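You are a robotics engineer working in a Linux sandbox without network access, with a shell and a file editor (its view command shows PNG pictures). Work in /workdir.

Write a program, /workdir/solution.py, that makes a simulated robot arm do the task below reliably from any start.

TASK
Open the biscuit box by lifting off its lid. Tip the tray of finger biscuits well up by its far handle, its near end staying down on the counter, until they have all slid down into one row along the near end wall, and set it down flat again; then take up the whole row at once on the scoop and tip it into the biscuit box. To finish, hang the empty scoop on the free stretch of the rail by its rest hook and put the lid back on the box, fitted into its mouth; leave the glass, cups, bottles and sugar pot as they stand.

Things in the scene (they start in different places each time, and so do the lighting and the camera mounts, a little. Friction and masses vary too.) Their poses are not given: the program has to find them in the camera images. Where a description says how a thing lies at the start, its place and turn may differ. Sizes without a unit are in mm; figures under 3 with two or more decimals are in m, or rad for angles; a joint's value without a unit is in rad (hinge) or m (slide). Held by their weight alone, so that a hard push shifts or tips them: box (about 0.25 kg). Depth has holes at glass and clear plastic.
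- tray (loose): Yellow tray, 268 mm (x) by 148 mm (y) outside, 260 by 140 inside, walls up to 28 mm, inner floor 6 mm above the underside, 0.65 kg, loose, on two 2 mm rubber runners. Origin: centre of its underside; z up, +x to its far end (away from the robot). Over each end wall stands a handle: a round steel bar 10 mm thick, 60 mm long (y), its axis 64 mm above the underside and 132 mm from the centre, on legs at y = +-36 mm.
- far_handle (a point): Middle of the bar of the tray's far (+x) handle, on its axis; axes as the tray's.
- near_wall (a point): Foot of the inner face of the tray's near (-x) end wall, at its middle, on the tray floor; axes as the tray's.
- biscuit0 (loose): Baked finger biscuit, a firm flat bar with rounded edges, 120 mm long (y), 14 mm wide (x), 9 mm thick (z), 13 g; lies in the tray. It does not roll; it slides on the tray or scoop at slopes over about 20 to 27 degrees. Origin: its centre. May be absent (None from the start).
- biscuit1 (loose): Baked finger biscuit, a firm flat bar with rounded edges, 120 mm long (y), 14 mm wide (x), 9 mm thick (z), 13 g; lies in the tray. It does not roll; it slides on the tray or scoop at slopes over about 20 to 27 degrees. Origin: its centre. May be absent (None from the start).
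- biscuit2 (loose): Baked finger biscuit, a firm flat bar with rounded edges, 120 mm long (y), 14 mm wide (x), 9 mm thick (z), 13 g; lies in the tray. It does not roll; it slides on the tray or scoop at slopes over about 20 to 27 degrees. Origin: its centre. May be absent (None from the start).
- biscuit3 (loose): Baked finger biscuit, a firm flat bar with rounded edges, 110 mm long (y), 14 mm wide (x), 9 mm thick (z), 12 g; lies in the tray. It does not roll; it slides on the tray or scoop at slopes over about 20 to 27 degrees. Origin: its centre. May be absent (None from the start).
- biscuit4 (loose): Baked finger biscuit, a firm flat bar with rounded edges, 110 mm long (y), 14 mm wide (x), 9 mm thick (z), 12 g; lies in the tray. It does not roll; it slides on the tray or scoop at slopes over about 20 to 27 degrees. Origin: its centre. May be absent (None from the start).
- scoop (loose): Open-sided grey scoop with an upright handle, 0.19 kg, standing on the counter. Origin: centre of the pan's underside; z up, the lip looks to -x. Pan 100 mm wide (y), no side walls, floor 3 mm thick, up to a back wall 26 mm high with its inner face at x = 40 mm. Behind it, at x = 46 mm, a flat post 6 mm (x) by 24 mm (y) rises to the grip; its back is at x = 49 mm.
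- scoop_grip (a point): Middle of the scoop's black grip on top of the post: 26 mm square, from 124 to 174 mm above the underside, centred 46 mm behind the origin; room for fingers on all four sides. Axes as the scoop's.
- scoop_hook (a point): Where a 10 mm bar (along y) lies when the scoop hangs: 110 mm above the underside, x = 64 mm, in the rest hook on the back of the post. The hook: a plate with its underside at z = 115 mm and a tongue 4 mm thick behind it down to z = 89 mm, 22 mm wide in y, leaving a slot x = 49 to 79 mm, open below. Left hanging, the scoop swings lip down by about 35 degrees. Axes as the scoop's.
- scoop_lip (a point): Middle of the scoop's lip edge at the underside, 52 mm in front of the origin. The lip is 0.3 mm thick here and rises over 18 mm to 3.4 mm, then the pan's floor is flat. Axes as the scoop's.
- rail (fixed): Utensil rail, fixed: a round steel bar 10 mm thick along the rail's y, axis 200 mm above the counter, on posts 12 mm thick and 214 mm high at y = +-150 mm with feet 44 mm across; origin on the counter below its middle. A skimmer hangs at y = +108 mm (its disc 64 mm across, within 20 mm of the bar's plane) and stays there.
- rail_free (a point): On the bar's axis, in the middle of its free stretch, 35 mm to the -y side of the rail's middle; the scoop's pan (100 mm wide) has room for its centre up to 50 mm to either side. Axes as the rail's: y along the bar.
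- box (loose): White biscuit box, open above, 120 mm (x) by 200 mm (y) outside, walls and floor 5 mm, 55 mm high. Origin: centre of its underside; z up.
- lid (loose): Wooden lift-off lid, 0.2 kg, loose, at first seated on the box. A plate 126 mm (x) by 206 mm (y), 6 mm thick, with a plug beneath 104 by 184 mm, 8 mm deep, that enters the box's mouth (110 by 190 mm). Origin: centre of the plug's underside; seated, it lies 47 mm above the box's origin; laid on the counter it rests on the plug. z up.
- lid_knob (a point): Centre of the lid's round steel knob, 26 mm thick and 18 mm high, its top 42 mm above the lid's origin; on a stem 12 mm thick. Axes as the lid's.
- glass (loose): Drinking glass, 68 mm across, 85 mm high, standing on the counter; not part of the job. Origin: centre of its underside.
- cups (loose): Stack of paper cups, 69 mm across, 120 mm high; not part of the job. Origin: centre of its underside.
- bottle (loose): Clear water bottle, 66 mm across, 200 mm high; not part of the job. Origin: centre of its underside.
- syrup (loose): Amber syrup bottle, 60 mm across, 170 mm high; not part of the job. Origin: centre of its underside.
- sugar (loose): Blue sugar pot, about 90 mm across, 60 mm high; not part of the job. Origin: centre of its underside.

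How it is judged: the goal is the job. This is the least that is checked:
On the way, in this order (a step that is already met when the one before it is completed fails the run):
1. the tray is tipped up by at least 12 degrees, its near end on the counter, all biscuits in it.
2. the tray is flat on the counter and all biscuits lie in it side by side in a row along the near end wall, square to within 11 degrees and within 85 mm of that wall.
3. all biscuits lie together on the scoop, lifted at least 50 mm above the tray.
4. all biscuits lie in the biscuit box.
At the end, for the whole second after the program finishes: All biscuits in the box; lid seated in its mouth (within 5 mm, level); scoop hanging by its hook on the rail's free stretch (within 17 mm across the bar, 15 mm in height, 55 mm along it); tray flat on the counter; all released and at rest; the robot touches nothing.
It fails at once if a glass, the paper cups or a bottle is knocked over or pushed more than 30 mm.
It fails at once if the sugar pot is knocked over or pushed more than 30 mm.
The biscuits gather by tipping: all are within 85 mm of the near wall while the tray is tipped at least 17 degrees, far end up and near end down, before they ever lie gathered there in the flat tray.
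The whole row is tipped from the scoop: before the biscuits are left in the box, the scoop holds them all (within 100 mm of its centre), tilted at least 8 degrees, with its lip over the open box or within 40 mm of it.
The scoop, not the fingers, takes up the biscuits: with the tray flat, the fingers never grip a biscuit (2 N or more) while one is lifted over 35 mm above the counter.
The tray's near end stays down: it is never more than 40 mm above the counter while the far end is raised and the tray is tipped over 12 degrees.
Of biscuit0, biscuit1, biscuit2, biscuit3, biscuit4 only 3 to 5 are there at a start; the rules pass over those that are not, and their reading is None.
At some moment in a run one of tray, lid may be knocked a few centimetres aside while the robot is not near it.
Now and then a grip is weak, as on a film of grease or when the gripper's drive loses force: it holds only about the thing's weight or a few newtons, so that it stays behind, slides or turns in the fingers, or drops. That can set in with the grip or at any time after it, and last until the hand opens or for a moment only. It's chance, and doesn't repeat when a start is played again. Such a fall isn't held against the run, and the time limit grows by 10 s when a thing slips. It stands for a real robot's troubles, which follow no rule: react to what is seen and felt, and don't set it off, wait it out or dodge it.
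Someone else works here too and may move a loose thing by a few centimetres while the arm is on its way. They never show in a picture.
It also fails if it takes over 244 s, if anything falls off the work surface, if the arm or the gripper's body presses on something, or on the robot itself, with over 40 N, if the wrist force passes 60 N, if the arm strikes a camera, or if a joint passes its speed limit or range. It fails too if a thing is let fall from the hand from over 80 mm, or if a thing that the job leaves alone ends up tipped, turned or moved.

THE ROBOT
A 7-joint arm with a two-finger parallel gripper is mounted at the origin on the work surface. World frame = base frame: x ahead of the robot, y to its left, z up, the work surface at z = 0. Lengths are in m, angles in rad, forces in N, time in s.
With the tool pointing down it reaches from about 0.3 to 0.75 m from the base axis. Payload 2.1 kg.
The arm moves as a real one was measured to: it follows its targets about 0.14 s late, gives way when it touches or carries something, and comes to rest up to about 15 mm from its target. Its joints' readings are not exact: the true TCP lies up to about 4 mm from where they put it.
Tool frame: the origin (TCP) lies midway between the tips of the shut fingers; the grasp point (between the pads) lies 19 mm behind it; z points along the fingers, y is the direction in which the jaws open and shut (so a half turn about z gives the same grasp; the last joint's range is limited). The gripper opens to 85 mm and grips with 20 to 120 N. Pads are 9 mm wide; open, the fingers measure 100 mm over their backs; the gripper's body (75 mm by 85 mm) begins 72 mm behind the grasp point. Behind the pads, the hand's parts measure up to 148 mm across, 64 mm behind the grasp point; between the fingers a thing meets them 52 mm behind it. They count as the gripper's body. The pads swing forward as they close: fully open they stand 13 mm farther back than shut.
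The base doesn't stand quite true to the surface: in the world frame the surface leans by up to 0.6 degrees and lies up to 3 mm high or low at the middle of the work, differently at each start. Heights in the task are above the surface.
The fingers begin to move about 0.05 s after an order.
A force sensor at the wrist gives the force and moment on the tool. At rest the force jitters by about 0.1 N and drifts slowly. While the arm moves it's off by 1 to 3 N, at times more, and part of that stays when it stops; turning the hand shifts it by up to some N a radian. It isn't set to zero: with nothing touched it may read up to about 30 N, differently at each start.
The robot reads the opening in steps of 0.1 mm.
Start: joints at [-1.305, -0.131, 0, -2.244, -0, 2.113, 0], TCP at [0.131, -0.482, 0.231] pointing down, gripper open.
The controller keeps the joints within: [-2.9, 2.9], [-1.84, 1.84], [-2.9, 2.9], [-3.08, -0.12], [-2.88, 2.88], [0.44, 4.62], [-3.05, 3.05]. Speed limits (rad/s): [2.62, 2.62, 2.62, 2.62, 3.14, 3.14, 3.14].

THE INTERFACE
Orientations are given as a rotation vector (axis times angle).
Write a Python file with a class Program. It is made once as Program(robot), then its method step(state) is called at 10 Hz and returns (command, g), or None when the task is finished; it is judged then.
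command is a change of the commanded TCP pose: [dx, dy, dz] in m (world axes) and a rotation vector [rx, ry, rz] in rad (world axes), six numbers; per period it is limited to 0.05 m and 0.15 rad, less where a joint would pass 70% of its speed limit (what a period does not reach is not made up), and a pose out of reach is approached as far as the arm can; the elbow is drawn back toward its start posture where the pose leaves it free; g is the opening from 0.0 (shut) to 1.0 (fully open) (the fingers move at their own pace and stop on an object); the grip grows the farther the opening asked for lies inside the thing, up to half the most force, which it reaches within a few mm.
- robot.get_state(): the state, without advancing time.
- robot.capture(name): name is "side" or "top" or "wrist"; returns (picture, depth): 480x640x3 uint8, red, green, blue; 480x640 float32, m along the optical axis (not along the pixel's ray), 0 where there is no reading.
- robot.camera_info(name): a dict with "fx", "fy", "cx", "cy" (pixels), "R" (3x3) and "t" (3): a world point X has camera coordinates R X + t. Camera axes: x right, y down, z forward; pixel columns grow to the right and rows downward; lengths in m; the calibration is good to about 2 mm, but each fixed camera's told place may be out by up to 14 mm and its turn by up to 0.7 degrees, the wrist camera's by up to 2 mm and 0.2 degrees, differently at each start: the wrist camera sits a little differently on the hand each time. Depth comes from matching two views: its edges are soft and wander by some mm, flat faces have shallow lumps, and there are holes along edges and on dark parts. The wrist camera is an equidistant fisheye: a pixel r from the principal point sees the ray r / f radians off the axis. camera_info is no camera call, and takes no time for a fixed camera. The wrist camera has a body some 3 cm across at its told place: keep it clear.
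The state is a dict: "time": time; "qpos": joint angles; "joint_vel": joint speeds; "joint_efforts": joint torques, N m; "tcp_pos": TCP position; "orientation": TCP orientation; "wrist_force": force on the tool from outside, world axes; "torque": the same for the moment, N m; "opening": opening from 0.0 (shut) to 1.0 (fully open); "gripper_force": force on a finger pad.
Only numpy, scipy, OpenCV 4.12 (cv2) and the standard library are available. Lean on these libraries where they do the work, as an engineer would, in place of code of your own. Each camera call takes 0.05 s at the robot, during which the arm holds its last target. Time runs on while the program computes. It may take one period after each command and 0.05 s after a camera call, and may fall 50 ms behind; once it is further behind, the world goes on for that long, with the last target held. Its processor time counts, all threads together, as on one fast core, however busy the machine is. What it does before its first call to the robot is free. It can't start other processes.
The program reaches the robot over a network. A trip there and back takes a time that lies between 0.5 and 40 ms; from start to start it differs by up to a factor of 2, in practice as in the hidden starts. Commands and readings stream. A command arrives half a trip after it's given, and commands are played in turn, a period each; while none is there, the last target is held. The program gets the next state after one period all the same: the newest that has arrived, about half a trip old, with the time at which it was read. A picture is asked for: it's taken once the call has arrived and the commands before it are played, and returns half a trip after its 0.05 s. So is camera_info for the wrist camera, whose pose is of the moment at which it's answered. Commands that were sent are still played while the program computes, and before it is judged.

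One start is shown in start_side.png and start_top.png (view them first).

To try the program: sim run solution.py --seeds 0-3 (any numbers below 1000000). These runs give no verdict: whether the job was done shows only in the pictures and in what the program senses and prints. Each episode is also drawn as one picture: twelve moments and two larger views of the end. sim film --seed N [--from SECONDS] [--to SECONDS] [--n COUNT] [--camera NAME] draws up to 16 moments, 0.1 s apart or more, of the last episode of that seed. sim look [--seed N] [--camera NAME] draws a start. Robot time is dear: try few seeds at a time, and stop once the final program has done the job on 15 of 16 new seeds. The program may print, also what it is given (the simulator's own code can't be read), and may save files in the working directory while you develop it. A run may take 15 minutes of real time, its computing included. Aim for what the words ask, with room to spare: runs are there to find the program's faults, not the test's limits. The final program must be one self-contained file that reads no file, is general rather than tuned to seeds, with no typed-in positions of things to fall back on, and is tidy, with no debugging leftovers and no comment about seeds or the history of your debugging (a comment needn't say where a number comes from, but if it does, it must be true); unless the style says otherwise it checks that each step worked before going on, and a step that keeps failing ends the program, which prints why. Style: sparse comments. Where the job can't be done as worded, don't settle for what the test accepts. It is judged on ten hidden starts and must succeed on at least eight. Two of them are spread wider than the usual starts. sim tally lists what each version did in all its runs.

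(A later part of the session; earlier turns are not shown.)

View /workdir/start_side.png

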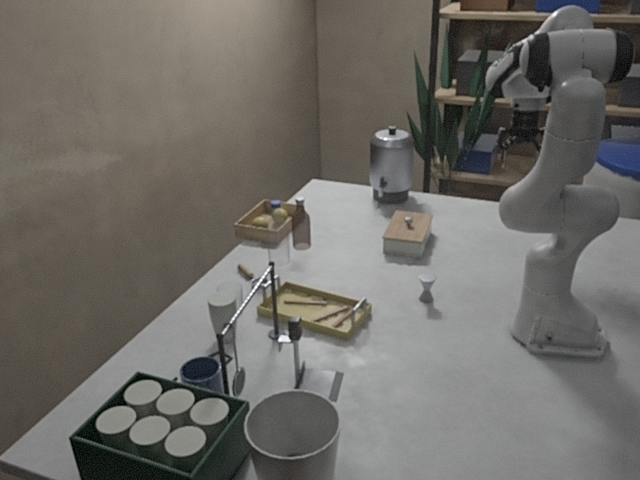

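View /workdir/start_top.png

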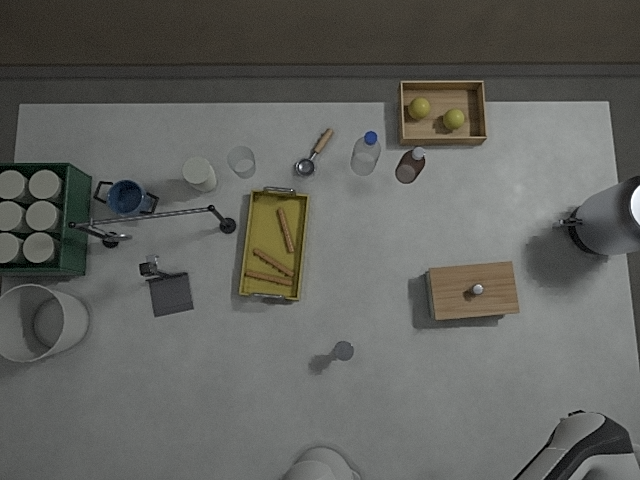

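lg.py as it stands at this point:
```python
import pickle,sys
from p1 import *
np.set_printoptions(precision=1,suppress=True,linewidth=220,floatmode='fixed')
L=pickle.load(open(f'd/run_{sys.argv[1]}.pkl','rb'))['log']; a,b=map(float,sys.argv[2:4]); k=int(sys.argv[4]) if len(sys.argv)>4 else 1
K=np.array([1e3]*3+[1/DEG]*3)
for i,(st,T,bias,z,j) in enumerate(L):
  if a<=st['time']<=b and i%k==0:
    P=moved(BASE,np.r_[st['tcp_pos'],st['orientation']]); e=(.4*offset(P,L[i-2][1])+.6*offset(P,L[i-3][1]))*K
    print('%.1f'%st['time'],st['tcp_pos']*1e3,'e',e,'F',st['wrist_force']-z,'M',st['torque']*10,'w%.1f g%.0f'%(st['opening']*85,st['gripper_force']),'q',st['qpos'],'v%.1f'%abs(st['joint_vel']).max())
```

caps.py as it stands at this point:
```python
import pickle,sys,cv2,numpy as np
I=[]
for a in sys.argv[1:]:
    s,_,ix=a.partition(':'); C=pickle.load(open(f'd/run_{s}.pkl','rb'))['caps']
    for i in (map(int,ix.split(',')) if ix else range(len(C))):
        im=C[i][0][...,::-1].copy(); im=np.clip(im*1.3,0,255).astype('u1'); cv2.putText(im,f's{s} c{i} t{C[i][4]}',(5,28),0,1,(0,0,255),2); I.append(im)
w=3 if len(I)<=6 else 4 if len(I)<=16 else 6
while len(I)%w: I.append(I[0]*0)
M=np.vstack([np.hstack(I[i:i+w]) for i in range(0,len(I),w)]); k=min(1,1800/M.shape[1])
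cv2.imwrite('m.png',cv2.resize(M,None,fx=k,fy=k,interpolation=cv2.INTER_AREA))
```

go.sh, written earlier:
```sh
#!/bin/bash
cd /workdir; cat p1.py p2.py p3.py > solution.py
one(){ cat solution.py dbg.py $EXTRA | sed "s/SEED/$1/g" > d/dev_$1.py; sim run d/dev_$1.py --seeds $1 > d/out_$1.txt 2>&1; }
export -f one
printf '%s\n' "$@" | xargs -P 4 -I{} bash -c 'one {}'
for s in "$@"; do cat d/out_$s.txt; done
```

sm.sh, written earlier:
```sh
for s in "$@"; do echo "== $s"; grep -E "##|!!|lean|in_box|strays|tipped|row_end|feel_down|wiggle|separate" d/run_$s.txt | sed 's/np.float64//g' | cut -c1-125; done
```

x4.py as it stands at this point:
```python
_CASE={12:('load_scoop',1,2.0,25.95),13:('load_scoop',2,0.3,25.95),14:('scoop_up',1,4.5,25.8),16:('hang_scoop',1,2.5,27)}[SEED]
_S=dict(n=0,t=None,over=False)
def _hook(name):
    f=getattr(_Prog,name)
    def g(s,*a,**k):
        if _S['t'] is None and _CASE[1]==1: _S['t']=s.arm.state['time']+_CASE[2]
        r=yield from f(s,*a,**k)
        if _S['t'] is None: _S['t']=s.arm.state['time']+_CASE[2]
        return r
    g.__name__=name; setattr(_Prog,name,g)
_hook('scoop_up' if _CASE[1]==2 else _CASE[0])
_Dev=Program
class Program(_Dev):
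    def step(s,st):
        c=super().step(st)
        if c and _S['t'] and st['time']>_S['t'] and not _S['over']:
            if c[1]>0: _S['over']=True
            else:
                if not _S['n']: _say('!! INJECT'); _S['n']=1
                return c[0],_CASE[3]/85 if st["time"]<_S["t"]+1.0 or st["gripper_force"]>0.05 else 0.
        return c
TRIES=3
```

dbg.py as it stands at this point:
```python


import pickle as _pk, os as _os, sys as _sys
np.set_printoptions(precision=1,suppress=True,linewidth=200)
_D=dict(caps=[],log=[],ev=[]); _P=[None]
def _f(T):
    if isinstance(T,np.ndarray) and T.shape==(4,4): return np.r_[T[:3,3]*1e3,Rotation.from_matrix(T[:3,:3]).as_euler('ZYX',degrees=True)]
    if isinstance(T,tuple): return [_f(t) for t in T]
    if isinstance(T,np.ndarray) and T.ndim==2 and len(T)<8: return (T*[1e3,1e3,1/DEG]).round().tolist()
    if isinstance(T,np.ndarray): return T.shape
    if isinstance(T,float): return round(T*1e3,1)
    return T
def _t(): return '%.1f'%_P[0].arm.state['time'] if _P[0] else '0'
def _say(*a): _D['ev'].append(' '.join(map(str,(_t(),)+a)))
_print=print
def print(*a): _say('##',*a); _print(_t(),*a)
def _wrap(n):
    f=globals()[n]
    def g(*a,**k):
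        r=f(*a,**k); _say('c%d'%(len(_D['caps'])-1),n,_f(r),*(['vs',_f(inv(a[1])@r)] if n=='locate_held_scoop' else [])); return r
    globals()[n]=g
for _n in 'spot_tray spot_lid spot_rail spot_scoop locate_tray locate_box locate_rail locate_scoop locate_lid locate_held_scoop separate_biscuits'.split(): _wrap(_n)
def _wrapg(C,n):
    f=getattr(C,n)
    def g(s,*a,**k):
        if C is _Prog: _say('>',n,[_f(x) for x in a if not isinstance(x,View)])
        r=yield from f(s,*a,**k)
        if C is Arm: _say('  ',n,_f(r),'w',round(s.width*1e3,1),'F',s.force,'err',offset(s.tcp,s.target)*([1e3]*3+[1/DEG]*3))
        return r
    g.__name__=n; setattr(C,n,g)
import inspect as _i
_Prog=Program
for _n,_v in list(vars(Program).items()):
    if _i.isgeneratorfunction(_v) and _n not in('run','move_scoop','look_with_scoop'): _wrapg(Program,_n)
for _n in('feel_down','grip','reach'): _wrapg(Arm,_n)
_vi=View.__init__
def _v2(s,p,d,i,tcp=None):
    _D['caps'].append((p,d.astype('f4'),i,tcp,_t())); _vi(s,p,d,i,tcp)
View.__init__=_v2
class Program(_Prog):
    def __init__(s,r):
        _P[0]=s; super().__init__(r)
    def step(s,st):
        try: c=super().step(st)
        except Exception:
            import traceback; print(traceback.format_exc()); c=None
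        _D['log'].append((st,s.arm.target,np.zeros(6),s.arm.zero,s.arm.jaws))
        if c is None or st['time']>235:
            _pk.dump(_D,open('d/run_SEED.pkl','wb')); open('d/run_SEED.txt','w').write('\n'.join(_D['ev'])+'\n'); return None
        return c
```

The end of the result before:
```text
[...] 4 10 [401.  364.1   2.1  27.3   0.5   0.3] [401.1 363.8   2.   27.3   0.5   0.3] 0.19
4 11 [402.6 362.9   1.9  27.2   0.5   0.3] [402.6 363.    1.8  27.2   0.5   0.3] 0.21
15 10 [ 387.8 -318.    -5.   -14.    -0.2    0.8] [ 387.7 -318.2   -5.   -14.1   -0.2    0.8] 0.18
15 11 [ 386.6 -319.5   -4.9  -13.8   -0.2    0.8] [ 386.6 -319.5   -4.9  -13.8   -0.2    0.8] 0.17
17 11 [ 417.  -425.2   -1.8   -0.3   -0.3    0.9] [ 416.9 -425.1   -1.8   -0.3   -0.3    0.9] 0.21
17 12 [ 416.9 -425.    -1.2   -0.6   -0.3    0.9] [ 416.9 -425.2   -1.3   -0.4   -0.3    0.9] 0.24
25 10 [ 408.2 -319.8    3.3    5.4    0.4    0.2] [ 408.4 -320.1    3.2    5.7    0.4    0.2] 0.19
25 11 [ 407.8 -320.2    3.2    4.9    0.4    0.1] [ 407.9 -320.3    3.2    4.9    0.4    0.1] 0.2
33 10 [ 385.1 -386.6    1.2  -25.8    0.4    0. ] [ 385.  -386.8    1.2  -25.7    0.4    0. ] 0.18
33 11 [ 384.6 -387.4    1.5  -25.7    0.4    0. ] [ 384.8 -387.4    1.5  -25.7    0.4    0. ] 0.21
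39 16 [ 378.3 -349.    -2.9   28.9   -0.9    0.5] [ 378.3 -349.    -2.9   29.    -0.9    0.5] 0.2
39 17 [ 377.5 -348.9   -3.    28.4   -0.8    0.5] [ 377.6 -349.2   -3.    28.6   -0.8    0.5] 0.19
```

```bash
cd /workdir; cat > x5.py <<'E'
_CASE={16:('hang_scoop',1,9.5,25.9),13:('load_scoop',2,0.3,25.9),38:('close_box',1,10.0,28),34:('pour',1,5.5,25.9)}[SEED]
E
sed -n '2,$p' x4.py | grep -v "^TRIES" >> x5.py; cat >> x5.py <<'E'
if SEED==16:
    _sq=_Prog.square_biscuit; _k=[0]
    import inspect,textwrap
    def _sq2(s,x,y,t):
        _k[0]+=1
        if _k[0]==1:
            class Y(float):
                def __abs__(s): return 1.0
            y=Y(y)
        yield from _sq(s,x,y,t)
    _Prog.square_biscuit=_sq2
if SEED in(38,13):
    _lb=locate_box
    def locate_box(v,g):
        T=_lb(v,g); return T@pose(.004,-.0045) if _P[0].carried=='lid' else T
E
sed -i "s/'locate_held_scoop','locate_tipped_tray'/'locate_held_scoop','locate_tipped_tray'/; s/_say('>',n,\[_f(x) for x in a if not isinstance(x,View)\])/_say('>',n,[_f(x) for x in a if not isinstance(x,View)])/" dbg.py
EXTRA=x5.py ./go.sh 16 13 38 34 | grep -v -E "^1 run"; bash sm.sh 16 13 38 34 | grep -v row_end
```

```text
seed 16: ran (129.04 s, 3.51 s of it while the program computed)
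  peaks (forces smoothed over 0.04 s; joint_speed as a share of its limit): {'wrist_N': 8.88, 'joint_speed': 0.61}
  printed:
    119.8 hang_scoop, try 1: the grip has gone weak
    120.7 hang_scoop, try 2: the thing slipped out of the fingers
    124.3 hang_scoop, try 3: the scoop does not stand where it was
    127.7 hang_scoop, try 4: the scoop does not stand where it was
    127.7 Giving up: hang_scoop keeps failing.
seed 16 drawn, picture: /workdir/pics/film_68_16.png
seed 13: ran (148.74 s, 5.44 s of it while the program computed)
  peaks (forces smoothed over 0.04 s; joint_speed as a share of its limit): {'wrist_N': 17.75, 'joint_speed': 0.63}; upsets: ['tray knocked at 43.4 s']
  printed:
    72.7 transfer, try 1: the grip has gone weak
    127.0 close_box, try 1: the fingers landed on something
    147.2 The biscuits are in the closed box and the scoop hangs on the rail.
seed 13 drawn, picture: /workdir/pics/film_70_13.png
seed 38: ran (171.77 s, 5.38 s of it while the program computed)
  peaks (forces smoothed over 0.04 s; joint_speed as a share of its limit): {'wrist_N': 9.42, 'joint_speed': 0.55}
  printed:
    122.1 close_box, try 1: the grip has gone weak
    123.0 close_box, try 2: the thing slipped out of the fingers
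    147.3 close_box, try 3: the lid is not seated in the box's mouth
    170.3 close_box, try 4: the lid is not seated in the box's mouth
    170.3 Giving up: close_box keeps failing.
seed 38 drawn, picture: /workdir/pics/film_67_38.png
seed 34: ran (131.67 s, 5.2 s of it while the program computed)
  peaks (forces smoothed over 0.04 s; joint_speed as a share of its limit): {'wrist_N': 9.4, 'joint_speed': 0.65}
  printed:
    7.3 open_box, try 1: the lid's outline does not fit
    78.7 transfer, try 1: the grip has gone weak
    79.5 transfer, try 2: the thing slipped out of the fingers
    130.2 The biscuits are in the closed box and the scoop hangs on the rail.
seed 34 drawn, picture: /workdir/pics/film_69_34.png
== 16
13.2    feel_down 6.2 w 22.8 63 F [-0.6  0.5  3.9] err [-1.4  1.6  0.   0.1  0.1  0. ]
19.0 c5 crooked_biscuit [(-68.0), (-18.0), (1151.9)]
24.1    feel_down 4.1 w 0.0 2 F [-0.8  0.1  5.6] err [-2.  -0.1  0.   0.2  0.2  0.1]
30.5 c6 crooked_biscuit [(-70.0), (-2.0), (1151.9)]
46.9 c7 crooked_biscuit None
57.0 c9 locate_tipped_tray [518.4  83.4  98.2  -6.3 -45.6   0. ] vs [-3.5 -0.   1.5 -0.1  0.2 -0. ]
61.5    feel_down 2.2 w 8.1 23 F [-3.6 -0.2  5.4] err [-1.3  0.1  0.  -0.   0.2  0. ]
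69.7 lean -3.1805546814635168e-15
86.1    feel_down -2.4 w 24.6 59 F [0.5 0.1 4. ] err [-3.   0.   0.   0.   0.1  0.1]
110.0 c18 biscuits_in_box [(2701.5), (14.6)]
110.0 c18 strays 0
119.5 !! INJECT
119.7 !! pinch 1.0 25.9
119.8 ## hang_scoop, try 1: the grip has gone weak
120.7 ## hang_scoop, try 2: the thing slipped out of the fingers
124.3 ## hang_scoop, try 3: the scoop does not stand where it was
127.7 ## hang_scoop, try 4: the scoop does not stand where it was
127.7 ## Giving up: hang_scoop keeps failing.
== 13
15.8    feel_down 4.0 w 22.6 63 F [-0.2 -0.4  3.4] err [-2.2 -1.4  0.  -0.1  0.2 -0. ]
21.9 c5 crooked_biscuit None
32.0 c7 locate_tipped_tray [514.9  66.1  96.   -2.5 -45.2   0.7] vs [-3.2 -1.   1.4  0.   0.4 -0.1]
36.4    feel_down 0.5 w 8.1 24 F [-5.8 -0.4  5.7] err [ 0.6  0.1  0.   0.  -0.1 -0. ]
44.9 lean -18.0
64.8    feel_down 0.3 w 24.6 59 F [-0.1 -0.2  3.6] err [-3.4 -0.3  0.  -0.   0.2  0. ]
72.5 !! INJECT
72.6 !! pinch 2.1 25.9
72.7 ## transfer, try 1: the grip has gone weak
74.0    feel_down 40.2 w 26.0 3 F [ 2.4 -3.1  4.4] err [-0.3  4.1  0.   0.1  0.7  0.1]
77.3 lean -18.0
103.4 c21 biscuits_in_box [(6298.2), (29.6)]
103.4 c21 strays 0
116.9    feel_down -0.0 w 24.5 63 F [-1.2  0.4  1.5] err [ 1.7 -0.3  0.   0.   0.1  0. ]
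127.0 ## close_box, try 1: the fingers landed on something
145.3    feel_down -0.3 w 22.5 62 F [-0.4  0.1  3.8] err [0.3 0.5 0.  0.1 0.  0.1]
147.2 ## The biscuits are in the closed box and the scoop hangs on the rail.
== 38
13.8    feel_down 2.6 w 22.6 63 F [-1.2  0.8  5.6] err [-2.5  1.4  0.   0.1  0.3 -0. ]
20.0 c5 crooked_biscuit [(-66.0), (0.0), (1151.9)]
36.5 c6 crooked_biscuit None
45.6 c8 locate_tipped_tray [529.6  56.9  95.4 -16.3 -46.   -0. ] vs [-2.4  0.5  0.4  0.   0.3  0.2]
49.9    feel_down 1.1 w 8.1 24 F [-6.8  0.4  5.5] err [ 1.7 -0.6  0.  -0.1 -0.2  0. ]
58.7 lean -3.1805546814635168e-15
74.2    feel_down -1.9 w 24.6 59 F [ 0.3 -0.7  4.1] err [-2.9  0.5  0.   0.1  0.1  0.1]
96.9 c17 biscuits_in_box [(2599.7), (18.9)]
96.9 c17 strays 0
109.5    feel_down -0.7 w 24.5 61 F [-2.2 -0.   2. ] err [-1.3 -1.2  0.  -0.1  0.3 -0. ]
121.9 !! INJECT
122.0 !! pinch 0.0 27.5
122.1 ## close_box, try 1: the grip has gone weak
123.0 ## close_box, try 2: the thing slipped out of the fingers
138.6    feel_down 7.7 w 22.8 62 F [-0.1  0.1  2. ] err [ 0.3 -0.5  0.  -0.1  0.1 -0.1]
138.6 > wiggle_in [array([ 568.9, -269.8,   71. ,  -10.5,   -0.5, -180. ])]
147.3 ## close_box, try 3: the lid is not seated in the box's mouth
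161.6    feel_down 7.7 w 22.8 62 F [-0.4  0.1  2.2] err [ 0.3 -0.3  0.   0.   0.1 -0. ]
161.6 > wiggle_in [array([ 568.2, -272.6,   71.3,  -10.6,   -0.4, -180. ])]
170.3 ## close_box, try 4: the lid is not seated in the box's mouth
170.3 ## Giving up: close_box keeps failing.
== 34
7.3 ## open_box, try 1: the lid's outline does not fit
19.8    feel_down -0.7 w 22.8 62 F [-0.3 -0.6  4.9] err [-1.7 -2.1  0.  -0.2  0.2 -0. ]
25.2 c7 crooked_biscuit None
34.6 c9 locate_tipped_tray [522.7 102.6  90.6  21.9 -44.6   0.8] vs [-6.6 -0.3  2.5 -0.4  1.4 -0.3]
38.7    feel_down 4.7 w 8.1 23 F [-2.  -0.4  2.8] err [-0.1 -0.   0.   0.1  0.  -0. ]
46.5 lean -3.1805546814635168e-15
63.7    feel_down -0.0 w 24.6 59 F [ 0.4 -0.   3.9] err [-3.1 -0.3  0.  -0.1  0.1  0. ]
78.5 !! INJECT
78.6 !! pinch 1.6 25.9
78.7 ## transfer, try 1: the grip has gone weak
79.5 ## transfer, try 2: the thing slipped out of the fingers
82.8 lean -3.1805546814635168e-15
95.1 c22 biscuits_in_box [(3884.9), (19.1)]
95.1 c22 strays 0
107.8    feel_down 1.0 w 24.5 61 F [-2.1  0.2  2.3] err [-0.7  1.5  0.   0.1  0.3  0. ]
128.3    feel_down -0.3 w 22.9 62 F [-0.1 -0.1  1. ] err [-0.4  0.   0.   0.   0.1 -0. ]
130.2 ## The biscuits are in the closed box and the scoop hangs on the rail.
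```

```bash
cd /workdir; python3 lg.py 38 138.4 145.5 3 | cut -c1-130; awk '$1>122' d/run_38.txt | grep locate; awk '$1>72' d/run_13.txt | grep -v "shown" | head -60; python3 lg.py 13 125.6 127.2 1 | cut -c1-130; python3 lg.py 16 119.4 121 1 | cut -c1-130; python3 caps.py 34:2,17,18,19,20,22 16:20,21 13:15,16,18,21,26,27 38:24,26
```

View /workdir/m.png

```text
138.5 [ 568.6 -269.3   78.7] e [  0.3  -0.5 -11.8  -0.1   0.1  -0.1] F [-0.0  0.1  2.1] M [ 1.7 -3.0 -4.4] w22.8 g62 q [-0.5  0.4 
138.8 [ 568.7 -269.2   78.7] e [ 1.1 -0.6 -7.7 -0.1  0.1 -0.1] F [ 0.2 -0.6  2.0] M [-0.1 -3.3 -4.4] w22.8 g62 q [-0.5  0.4  0.0 -
139.1 [ 569.3 -268.0   78.5] e [ 1.1 -0.2 -0.2 -0.1  0.1 -0.2] F [ 0.1 -0.7  1.2] M [ 0.0 -4.6 -4.2] w22.8 g62 q [-0.5  0.4  0.0 -
139.4 [ 569.8 -267.1   77.9] e [-1.7 -0.3 -0.1 -0.1  0.2 -0.1] F [ 0.2 -0.4  2.4] M [ 0.4 -5.0 -4.1] w22.8 g62 q [-0.4  0.4  0.0 -
139.7 [ 569.7 -267.4   77.9] e [-3.6 -1.9 -0.2 -0.0  0.2 -0.1] F [0.9 0.5 2.0] M [ 2.7 -6.8 -3.8] w22.8 g62 q [-0.4  0.4  0.0 -1.9
140.0 [ 568.6 -269.8   77.9] e [-1.7 -2.4 -0.5  0.0  0.1  0.1] F [1.2 0.9 2.1] M [ 5.0 -7.8 -4.1] w22.8 g62 q [-0.4  0.4  0.0 -1.9
140.3 [ 568.0 -271.0   77.9] e [ 2.1 -2.1 -0.9  0.1  0.1  0.2] F [1.1 0.8 2.6] M [ 5.3 -7.6 -4.2] w22.8 g62 q [-0.4  0.4  0.0 -1.9
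140.6 [ 568.4 -271.2   77.9] e [ 4.2  0.7 -0.8  0.1  0.1  0.2] F [-0.3  0.9  3.2] M [ 4.7 -3.9 -4.4] w22.8 g62 q [-0.4  0.4  0.0 -
140.9 [ 570.0 -271.4   77.9] e [ 1.6  4.6 -0.4  0.1  0.1  0.2] F [-0.0 -0.7  2.8] M [ 1.1 -4.3 -4.4] w22.8 g62 q [-0.4  0.4  0.0 -
141.2 [ 571.0 -269.6   77.9] e [-3.5  3.9 -0.1  0.1  0.1 -0.0] F [-0.1 -0.7  2.6] M [ 0.2 -5.3 -4.5] w22.8 g62 q [-0.4  0.4  0.0 -
141.5 [ 571.0 -269.3   77.9] e [-6.7  0.4 -0.0  0.1  0.1 -0.0] F [ 0.7 -0.7  2.3] M [ 0.1 -7.0 -4.4] w22.8 g62 q [-0.4  0.4  0.0 -
141.8 [ 570.3 -269.7   77.7] e [-4.6 -3.9  0.0  0.1  0.0  0.0] F [0.9 0.4 2.7] M [ 3.9 -8.4 -3.8] w22.8 g62 q [-0.4  0.4  0.0 -1.9
142.1 [ 569.1 -271.3   77.6] e [ 1.6 -3.5  0.2  0.1 -0.1  0.2] F [1.0 0.7 3.8] M [ 5.1 -8.4 -3.6] w22.8 g62 q [-0.4  0.4 -0.0 -1.9
142.4 [ 569.1 -271.4   77.7] e [ 5.3  0.6  0.9  0.1 -0.1  0.2] F [1.1 0.5 3.2] M [ 4.8 -8.5 -3.8] w22.8 g62 q [-0.4  0.4 -0.0 -1.9
142.7 [ 569.3 -271.1   77.8] e [ 3.4  5.8  1.5  0.1 -0.1  0.1] F [ 0.0 -1.0  3.3] M [-0.3 -5.8 -4.5] w22.8 g62 q [-0.4  0.4 -0.0 -
143.0 [ 570.1 -269.2   77.8] e [-3.2  5.0  2.0  0.0 -0.1 -0.0] F [-0.0 -0.8  3.4] M [-0.9 -5.4 -4.6] w22.8 g62 q [-0.4  0.4  0.0 -
143.3 [ 570.0 -269.0   77.6] e [-6.9  0.1  2.9  0.0 -0.1 -0.0] F [ 1.1 -0.8  3.4] M [-0.9 -8.0 -4.6] w22.8 g62 q [-0.4  0.4  0.0 -
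143.6 [ 569.8 -269.2   77.5] e [-4.6 -5.2  3.6  0.0 -0.1 -0.0] F [1.2 0.7 3.9] M [ 4.1 -8.5 -3.9] w22.8 g62 q [-0.4  0.4  0.0 -1.9
143.9 [ 569.0 -271.0   77.6] e [ 2.0 -4.4  4.4  0.1 -0.1  0.0] F [0.9 0.9 3.7] M [ 5.1 -8.4 -3.8] w22.8 g62 q [-0.4  0.4 -0.0 -1.9
144.2 [ 568.8 -271.3   77.6] e [ 5.9  0.5  5.3  0.1 -0.1  0.0] F [1.0 0.9 3.5] M [ 5.0 -8.5 -3.8] w22.8 g62 q [-0.4  0.4 -0.0 -1.9
144.5 [ 569.0 -271.1   77.8] e [ 3.6  5.8  5.9  0.1 -0.1 -0.0] F [ 0.2 -0.7  3.1] M [ 0.1 -6.0 -4.4] w22.8 g62 q [-0.4  0.4  0.0 -
144.8 [ 569.8 -269.5   78.0] e [-3.0  5.2  6.2  0.0 -0.0 -0.2] F [ 0.5 -0.6  2.7] M [-0.5 -6.0 -4.7] w22.8 g62 q [-0.4  0.4  0.0 -
145.1 [ 567.0 -267.1   76.8] e [-1.3 -1.3  5.0 -0.1 -0.3 -0.2] F [0.4 0.0 2.0] M [ 2.1 -4.9 -4.2] w43.5 g0 q [-0.4  0.4  0.0 -1.9 
145.4 [ 565.7 -266.3   76.4] e [ 3.8 -2.5  1.5 -0.2 -0.3 -0.1] F [0.5 0.0 2.1] M [ 2.0 -5.0 -4.2] w70.0 g0 q [-0.4  0.4  0.0 -1.9 
126.0 c23 locate_lid [ 383.6 -246.1    2.3  -10.2   -0.4    0.1]
127.8 c24 locate_lid [ 382.5 -248.3    2.3  -10.1   -0.4   -0.1]
134.0 c25 locate_lid [ 618.4 -272.3  100.6  -10.8    0.2   -0.2]
134.0 c25 locate_box [ 566.8 -264.2    4.2  -10.8   -0.4   -0. ]
147.3 c26 locate_lid [ 570.8 -267.1   55.5  -10.4   -4.4    0. ]
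150.3 c27 locate_lid [ 571.  -266.1   55.7  -10.5   -4.4    0.1]
152.2 c28 locate_lid [ 569.9 -267.4   55.3  -10.4   -4.4   -0. ]
157.1 c29 locate_lid [ 624.3 -280.8   97.6  -11.2    0.    -0.1]
157.1 c29 locate_box [ 566.2 -267.     4.3  -11.    -0.4    0. ]
170.3 c30 locate_lid [ 570.8 -271.    55.6  -10.7   -4.5    0. ]
72.1 > carry [array([488.1, 263.6, 125. ,  -1.2,  14. ,   0. ]), 110.0, 150.0]
72.5 !! INJECT
72.6 !! pinch 2.1 25.9
72.7 ## transfer, try 1: the grip has gone weak
72.7 > recover []
72.7 > put_scoop_down []
74.0    feel_down 40.2 w 26.0 3 F [ 2.4 -3.1  4.4] err [-0.3  4.1  0.   0.1  0.7  0.1]
75.8 > transfer []
75.8 > pick_scoop []
77.3 c15 locate_scoop [491.8 124.8   8.7 -37.5   0.9   0.1]
77.3 lean -18.0
79.6 c16 locate_scoop [491.9 122.6   7.6 -37.6   0.8   0.1]
82.1    reach None w 60.0 0 F [ 0.2  0.2 -0.3] err [-0.5  0.8  0.5 -0.   0.   0. ]
82.9    grip None w 24.6 59 F [0.1 0.8 0.8] err [-0.7  1.3  0.4 -0.   0.1  0. ]
84.8 c17 locate_held_scoop [488.3 123.6  56.4 -37.5   0.4   0.2] vs [-2.4  0.   0.7  0.  -0.3 -0. ]
84.8 > load_scoop []
84.8 > carry [array([488.1, 263.6, 125. ,  -1.2,  14. ,   0. ]), 110.0, 150.0]
87.8 c18 locate_held_scoop [491.6 263.9 123.2  -1.   14.4  -0.1] vs [ 3.5 -0.  -0.2  0.   0.1 -0. ]
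87.8 c18 locate_tray [530.5 161.3   1.5 -17.3   0.8   0.3]
89.6 c19 locate_held_scoop [505.2 318.4 124.6 -17.5  14.   -0.1] vs [-0.1  0.  -0.  -0.  -0.  -0. ]
89.6 c19 locate_tray [531.  161.2   1.3 -17.2   0.8   0.3]
89.6 > pour []
89.6 > carry [array([554.3, 172. , 125. ,  -5.1,  14. ,   0. ]), 110.0, 150.0]
92.1 c20 locate_held_scoop [555.2 170.9 123.9  -5.   13.9   0.1] vs [ 0.1 -0.  -0.1  0.  -0.1 -0. ]
92.1 c20 locate_box [619.  327.4   3.3 -10.3   0.7   0.5]
100.8 > check_box []
100.8 > carry [array([520.7, 182.6, 125. , -10.3,  14. ,   0. ]), 110.0]
103.4 c21 locate_held_scoop [517.2 180.7 123.4 -10.3  14.3   0.1] vs [-1.1  0.   0.3 -0.   0.4 -0. ]
103.4 c21 locate_box [619.4 327.    3.1 -10.3   0.7   0.5]
103.4 c21 biscuits_in_box [np.float64(6298.2), np.float64(29.6)]
103.4 c21 strays 0
103.4 > hang_scoop []
103.4 > carry [array([ 419.9, -292.2,  126.1,    9.9,    0.3,    0.8]), 110.0]
109.3 c22 locate_held_scoop [ 465.1 -282.6   95.2    9.6  -20.3    0.6] vs [-0.6  0.   0.3 -0.   0.1 -0. ]
114.6 c23 locate_held_scoop [ 557.  -268.7   82.7    9.4  -32.6    0.9] vs [-0.3  0.   0.1 -0.   0.1 -0. ]
116.9    feel_down -0.0 w 24.5 63 F [-1.2  0.4  1.5] err [ 1.7 -0.3  0.   0.   0.1  0. ]
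119.2 c24 locate_held_scoop [ 557.9 -266.8   68.     9.3  -34.3    1. ] vs [ 0.5  0.6 -1.3 -0.1 -1.6  0. ]
119.2 > close_box []
119.2 > pick_lid []
122.9 c25 locate_lid [420.6 353.2   2.2  -5.1   0.8   0.1]
124.9 c26 locate_lid [420.3 333.5   2.9  -5.    0.7   0.2]
127.0 ## close_box, try 1: the fingers landed on something
127.0 > recover []
128.6 > close_box []
128.6 > pick_lid []
129.9 c27 locate_lid [423.8 356.4   2.8  -5.8   0.8   0.2]
131.9 c28 locate_lid [423.7 337.9   3.1  -5.7   0.7   0.3]
135.4    reach None w 60.0 0 F [-0.3 -0.2 -0.3] err [-0.9  0.5  0.6  0.1  0.  -0. ]
136.2    grip None w 22.5 62 F [-0.1  0.1  0.7] err [-2.1 -4.2 -2.4 -0.1  0.3 -0.4]
136.9 > carry [array([668.6, 318. , 152.2, -10.3,   0. ,   0. ]), 135.0]
140.0 c29 locate_lid [670.7 319.5 150.9 -15.8   0.5   0.2]
140.0 c29 locate_box [618.1 326.7   2.9 -10.1   0.8   0.5]
145.3    feel_down -0.3 w 22.5 62 F [-0.4  0.1  3.8] err [0.3 0.5 0.  0.1 0.  0.1]
147.2 c30 locate_lid [620.9 321.5  49.3  -9.8   0.8   0.4]
147.2 ## The biscuits are in the closed box and the scoop hangs on the rail.
125.6 [422.6 335.0  75.2] e [-2.0  0.1 -0.7  0.2 -0.1  0.2] F [-0.7 -0.5 -1.0] M [  0.2   3.6 -10.8] w60.0 g0 q [ 0.3  0.2  0.4 -2
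125.7 [421.6 331.9  71.6] e [-1.1  1.4  0.8  0.2 -0.1  0.2] F [-0.0 -0.6 -0.7] M [  0.3   3.6 -10.8] w60.0 g0 q [ 0.3  0.2  0.4 -2
125.8 [420.7 331.5  69.4] e [-0.2  1.8  0.8  0.2 -0.0  0.1] F [-0.4  0.1 -0.3] M [  0.5   3.7 -10.8] w60.0 g0 q [ 0.3  0.2  0.3 -2
125.9 [419.5 331.9  67.3] e [ 1.0  1.5 -1.4  0.1  0.2 -0.1] F [-0.5  0.2 -0.4] M [  0.8   3.8 -10.7] w60.0 g0 q [ 0.3  0.2  0.3 -2
126.0 [418.2 331.6  64.5] e [ 2.3  1.7 -4.7  0.1  0.4 -0.2] F [-0.4 -0.1  0.1] M [  0.7   3.8 -10.7] w60.0 g0 q [ 0.4  0.2  0.3 -2
126.1 [417.1 331.1  60.2] e [ 3.4  2.3 -7.7  0.1  0.5 -0.2] F [-0.2  0.8 -0.1] M [  0.7   3.9 -10.9] w60.0 g0 q [ 0.4  0.2  0.3 -2
126.2 [416.5 330.8  53.6] e [ 4.0  2.6 -8.8 -0.0  0.5 -0.2] F [-0.4 -0.3  0.3] M [  0.5   4.0 -10.7] w60.0 g0 q [ 0.4  0.3  0.3 -2
126.3 [416.4 330.7  45.2] e [ 4.1  2.6 -7.9 -0.1  0.4 -0.1] F [-0.1 -0.5 -0.2] M [  0.6   3.8 -10.8] w60.0 g0 q [ 0.4  0.3  0.3 -2
126.4 [416.7 331.1  37.3] e [ 3.8  2.2 -6.3 -0.3  0.3 -0.0] F [-7.7 -6.9 29.1] M [-7.5 23.4 -8.6] w60.0 g17 q [ 0.4  0.3  0.3 -2.3
126.5 [418.7 332.3  37.9] e [  1.8   1.1 -11.6  -0.4   0.6  -0.1] F [-3.5 -1.4 12.1] M [ 0.4 12.8 -9.7] w60.0 g6 q [ 0.4  0.3  0.2
126.6 [419.1 332.5  37.9] e [  1.4   0.8 -14.3  -0.3   0.7  -0.1] F [-3.1 -1.4 10.2] M [ 0.0 11.6 -9.9] w60.0 g5 q [ 0.4  0.3  0.2
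126.7 [419.6 332.9  38.1] e [  0.9   0.5 -13.4  -0.2   0.8  -0.1] F [-2.5 -1.6  7.3] M [ -0.7   9.6 -10.1] w60.0 g4 q [ 0.4  0.3  
126.8 [419.5 332.8  38.6] e [ 1.0  0.5 -6.0 -0.2  0.6  0.0] F [-0.4  0.2 -0.3] M [  1.0   3.7 -10.7] w60.0 g0 q [ 0.4  0.3  0.2 -2
126.9 [419.4 332.4  39.9] e [ 1.1  0.9  6.4 -0.0  0.1  0.2] F [-0.6 -0.2 -0.9] M [  0.3   4.0 -10.7] w60.0 g0 q [ 0.4  0.3  0.2 -2
127.0 [421.0 333.4  43.5] e [-0.5 -0.1 17.1  0.0 -0.3  0.2] F [-0.1  0.4 -1.0] M [  0.6   3.6 -10.7] w60.0 g0 q [ 0.4  0.3  0.2 -2
127.1 [423.2 334.8  48.4] e [-2.7 -1.4 21.6  0.0 -0.4  0.2] F [-0.2  0.1 -0.3] M [  0.6   3.4 -10.6] w60.0 g0 q [ 0.4  0.3  0.2 -2
119.5 [509.8 335.1 220.3] e [-7.3 -4.8  2.8  0.4  0.6  0.1] F [0.5 0.5 0.4] M [-2.5  4.6  2.2] w24.5 g61 q [ 0.6 -0.0  0.1 -2.3 -0
119.5 [509.3 336.1 216.4] e [-7.6 -5.9  5.5  0.3  0.3  0.1] F [0.6 0.1 0.7] M [-2.4  5.2  2.1] w24.5 g61 q [ 0.6 -0.0  0.1 -2.3 -0
119.7 [508.0 336.5 212.7] e [-6.9 -6.2  8.2  0.2 -0.3  0.1] F [0.9 0.1 0.8] M [-2.5  4.4  2.1] w25.9 g1 q [ 0.6 -0.0  0.1 -2.3 -0.
119.8 [506.7 336.4 212.2] e [-6.2 -6.0  8.0  0.1 -0.6  0.0] F [0.6 0.4 1.6] M [-2.2  2.9  2.3] w25.9 g0 q [ 0.6 -0.0  0.1 -2.3 -0.
119.8 [505.4 335.5 214.8] e [-5.1 -5.1  4.9 -0.1 -0.8  0.0] F [1.2 0.4 1.5] M [-1.8  2.6  2.7] w25.9 g1 q [ 0.6 -0.0  0.1 -2.3 -0.
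120.0 [503.9 334.0 219.2] e [-3.7 -3.7  0.9 -0.2 -0.6 -0.0] F [ 0.9 -0.1  2.1] M [-2.2  3.2  2.3] w25.9 g0 q [ 0.6 -0.0  0.1 -2.3 
120.0 [502.6 333.1 225.0] e [-2.4 -2.7 -2.8 -0.5 -0.2 -0.0] F [0.5 0.8 1.6] M [-2.1  3.3  2.4] w25.9 g0 q [ 0.6 -0.1  0.1 -2.3 -0.
120.2 [501.6 332.4 231.2] e [-1.4 -2.0 -4.8 -0.7  0.3 -0.1] F [ 0.6 -0.0  1.7] M [-2.1  3.5  2.4] w25.9 g0 q [ 0.6 -0.1  0.1 -2.3 
120.2 [501.0 331.0 237.2] e [-0.8 -0.6 -5.0 -0.7  0.7  0.1] F [ 0.8 -0.2  1.9] M [-2.3  3.6  2.3] w25.9 g1 q [ 0.6 -0.1  0.1 -2.4 
120.3 [500.7 329.4 242.9] e [-0.5  0.9 -4.0 -0.5  1.0  0.3] F [1.0 0.0 1.6] M [-2.3  3.6  2.3] w25.9 g0 q [ 0.6 -0.1  0.1 -2.4 -0.
120.5 [499.6 328.4 247.9] e [ 0.6  1.9 -2.2 -0.4  1.1  0.4] F [ 0.7 -0.2  2.6] M [-2.2  3.3  2.2] w25.9 g0 q [ 0.6 -0.1  0.1 -2.4 
120.5 [498.0 327.5 252.5] e [ 2.2  2.9 -0.7 -0.3  1.0  0.4] F [0.6 0.2 2.7] M [-2.8  3.0  2.1] w25.9 g0 q [ 0.6 -0.1  0.1 -2.4 -0.
120.7 [496.6 326.6 256.2] e [ 3.6  3.8  0.1 -0.2  0.8  0.3] F [ 0.4 -0.2  2.3] M [-2.8  3.0  2.0] w20.0 g0 q [ 0.6 -0.1  0.1 -2.4 
120.8 [496.1 326.2 258.6] e [ 4.1  4.1  0.3 -0.1  0.6  0.2] F [ 0.3 -0.3  2.7] M [-3.0  3.1  1.9] w18.5 g0 q [ 0.6 -0.1  0.1 -2.4 
120.8 [496.2 326.2 259.3] e [ 4.0  4.1  0.3 -0.1  0.6  0.1] F [ 0.3 -0.3  2.7] M [-2.9  3.0  1.9] w33.4 g0 q [ 0.6 -0.1  0.1 -2.3 
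121.0 [496.1 326.1 259.3] e [ 4.0  4.2  0.3 -0.0  0.5  0.1] F [ 0.3 -0.4  2.5] M [-2.9  3.1  1.9] w48.3 g0 q [ 0.6 -0.1  0.1 -2.3
```

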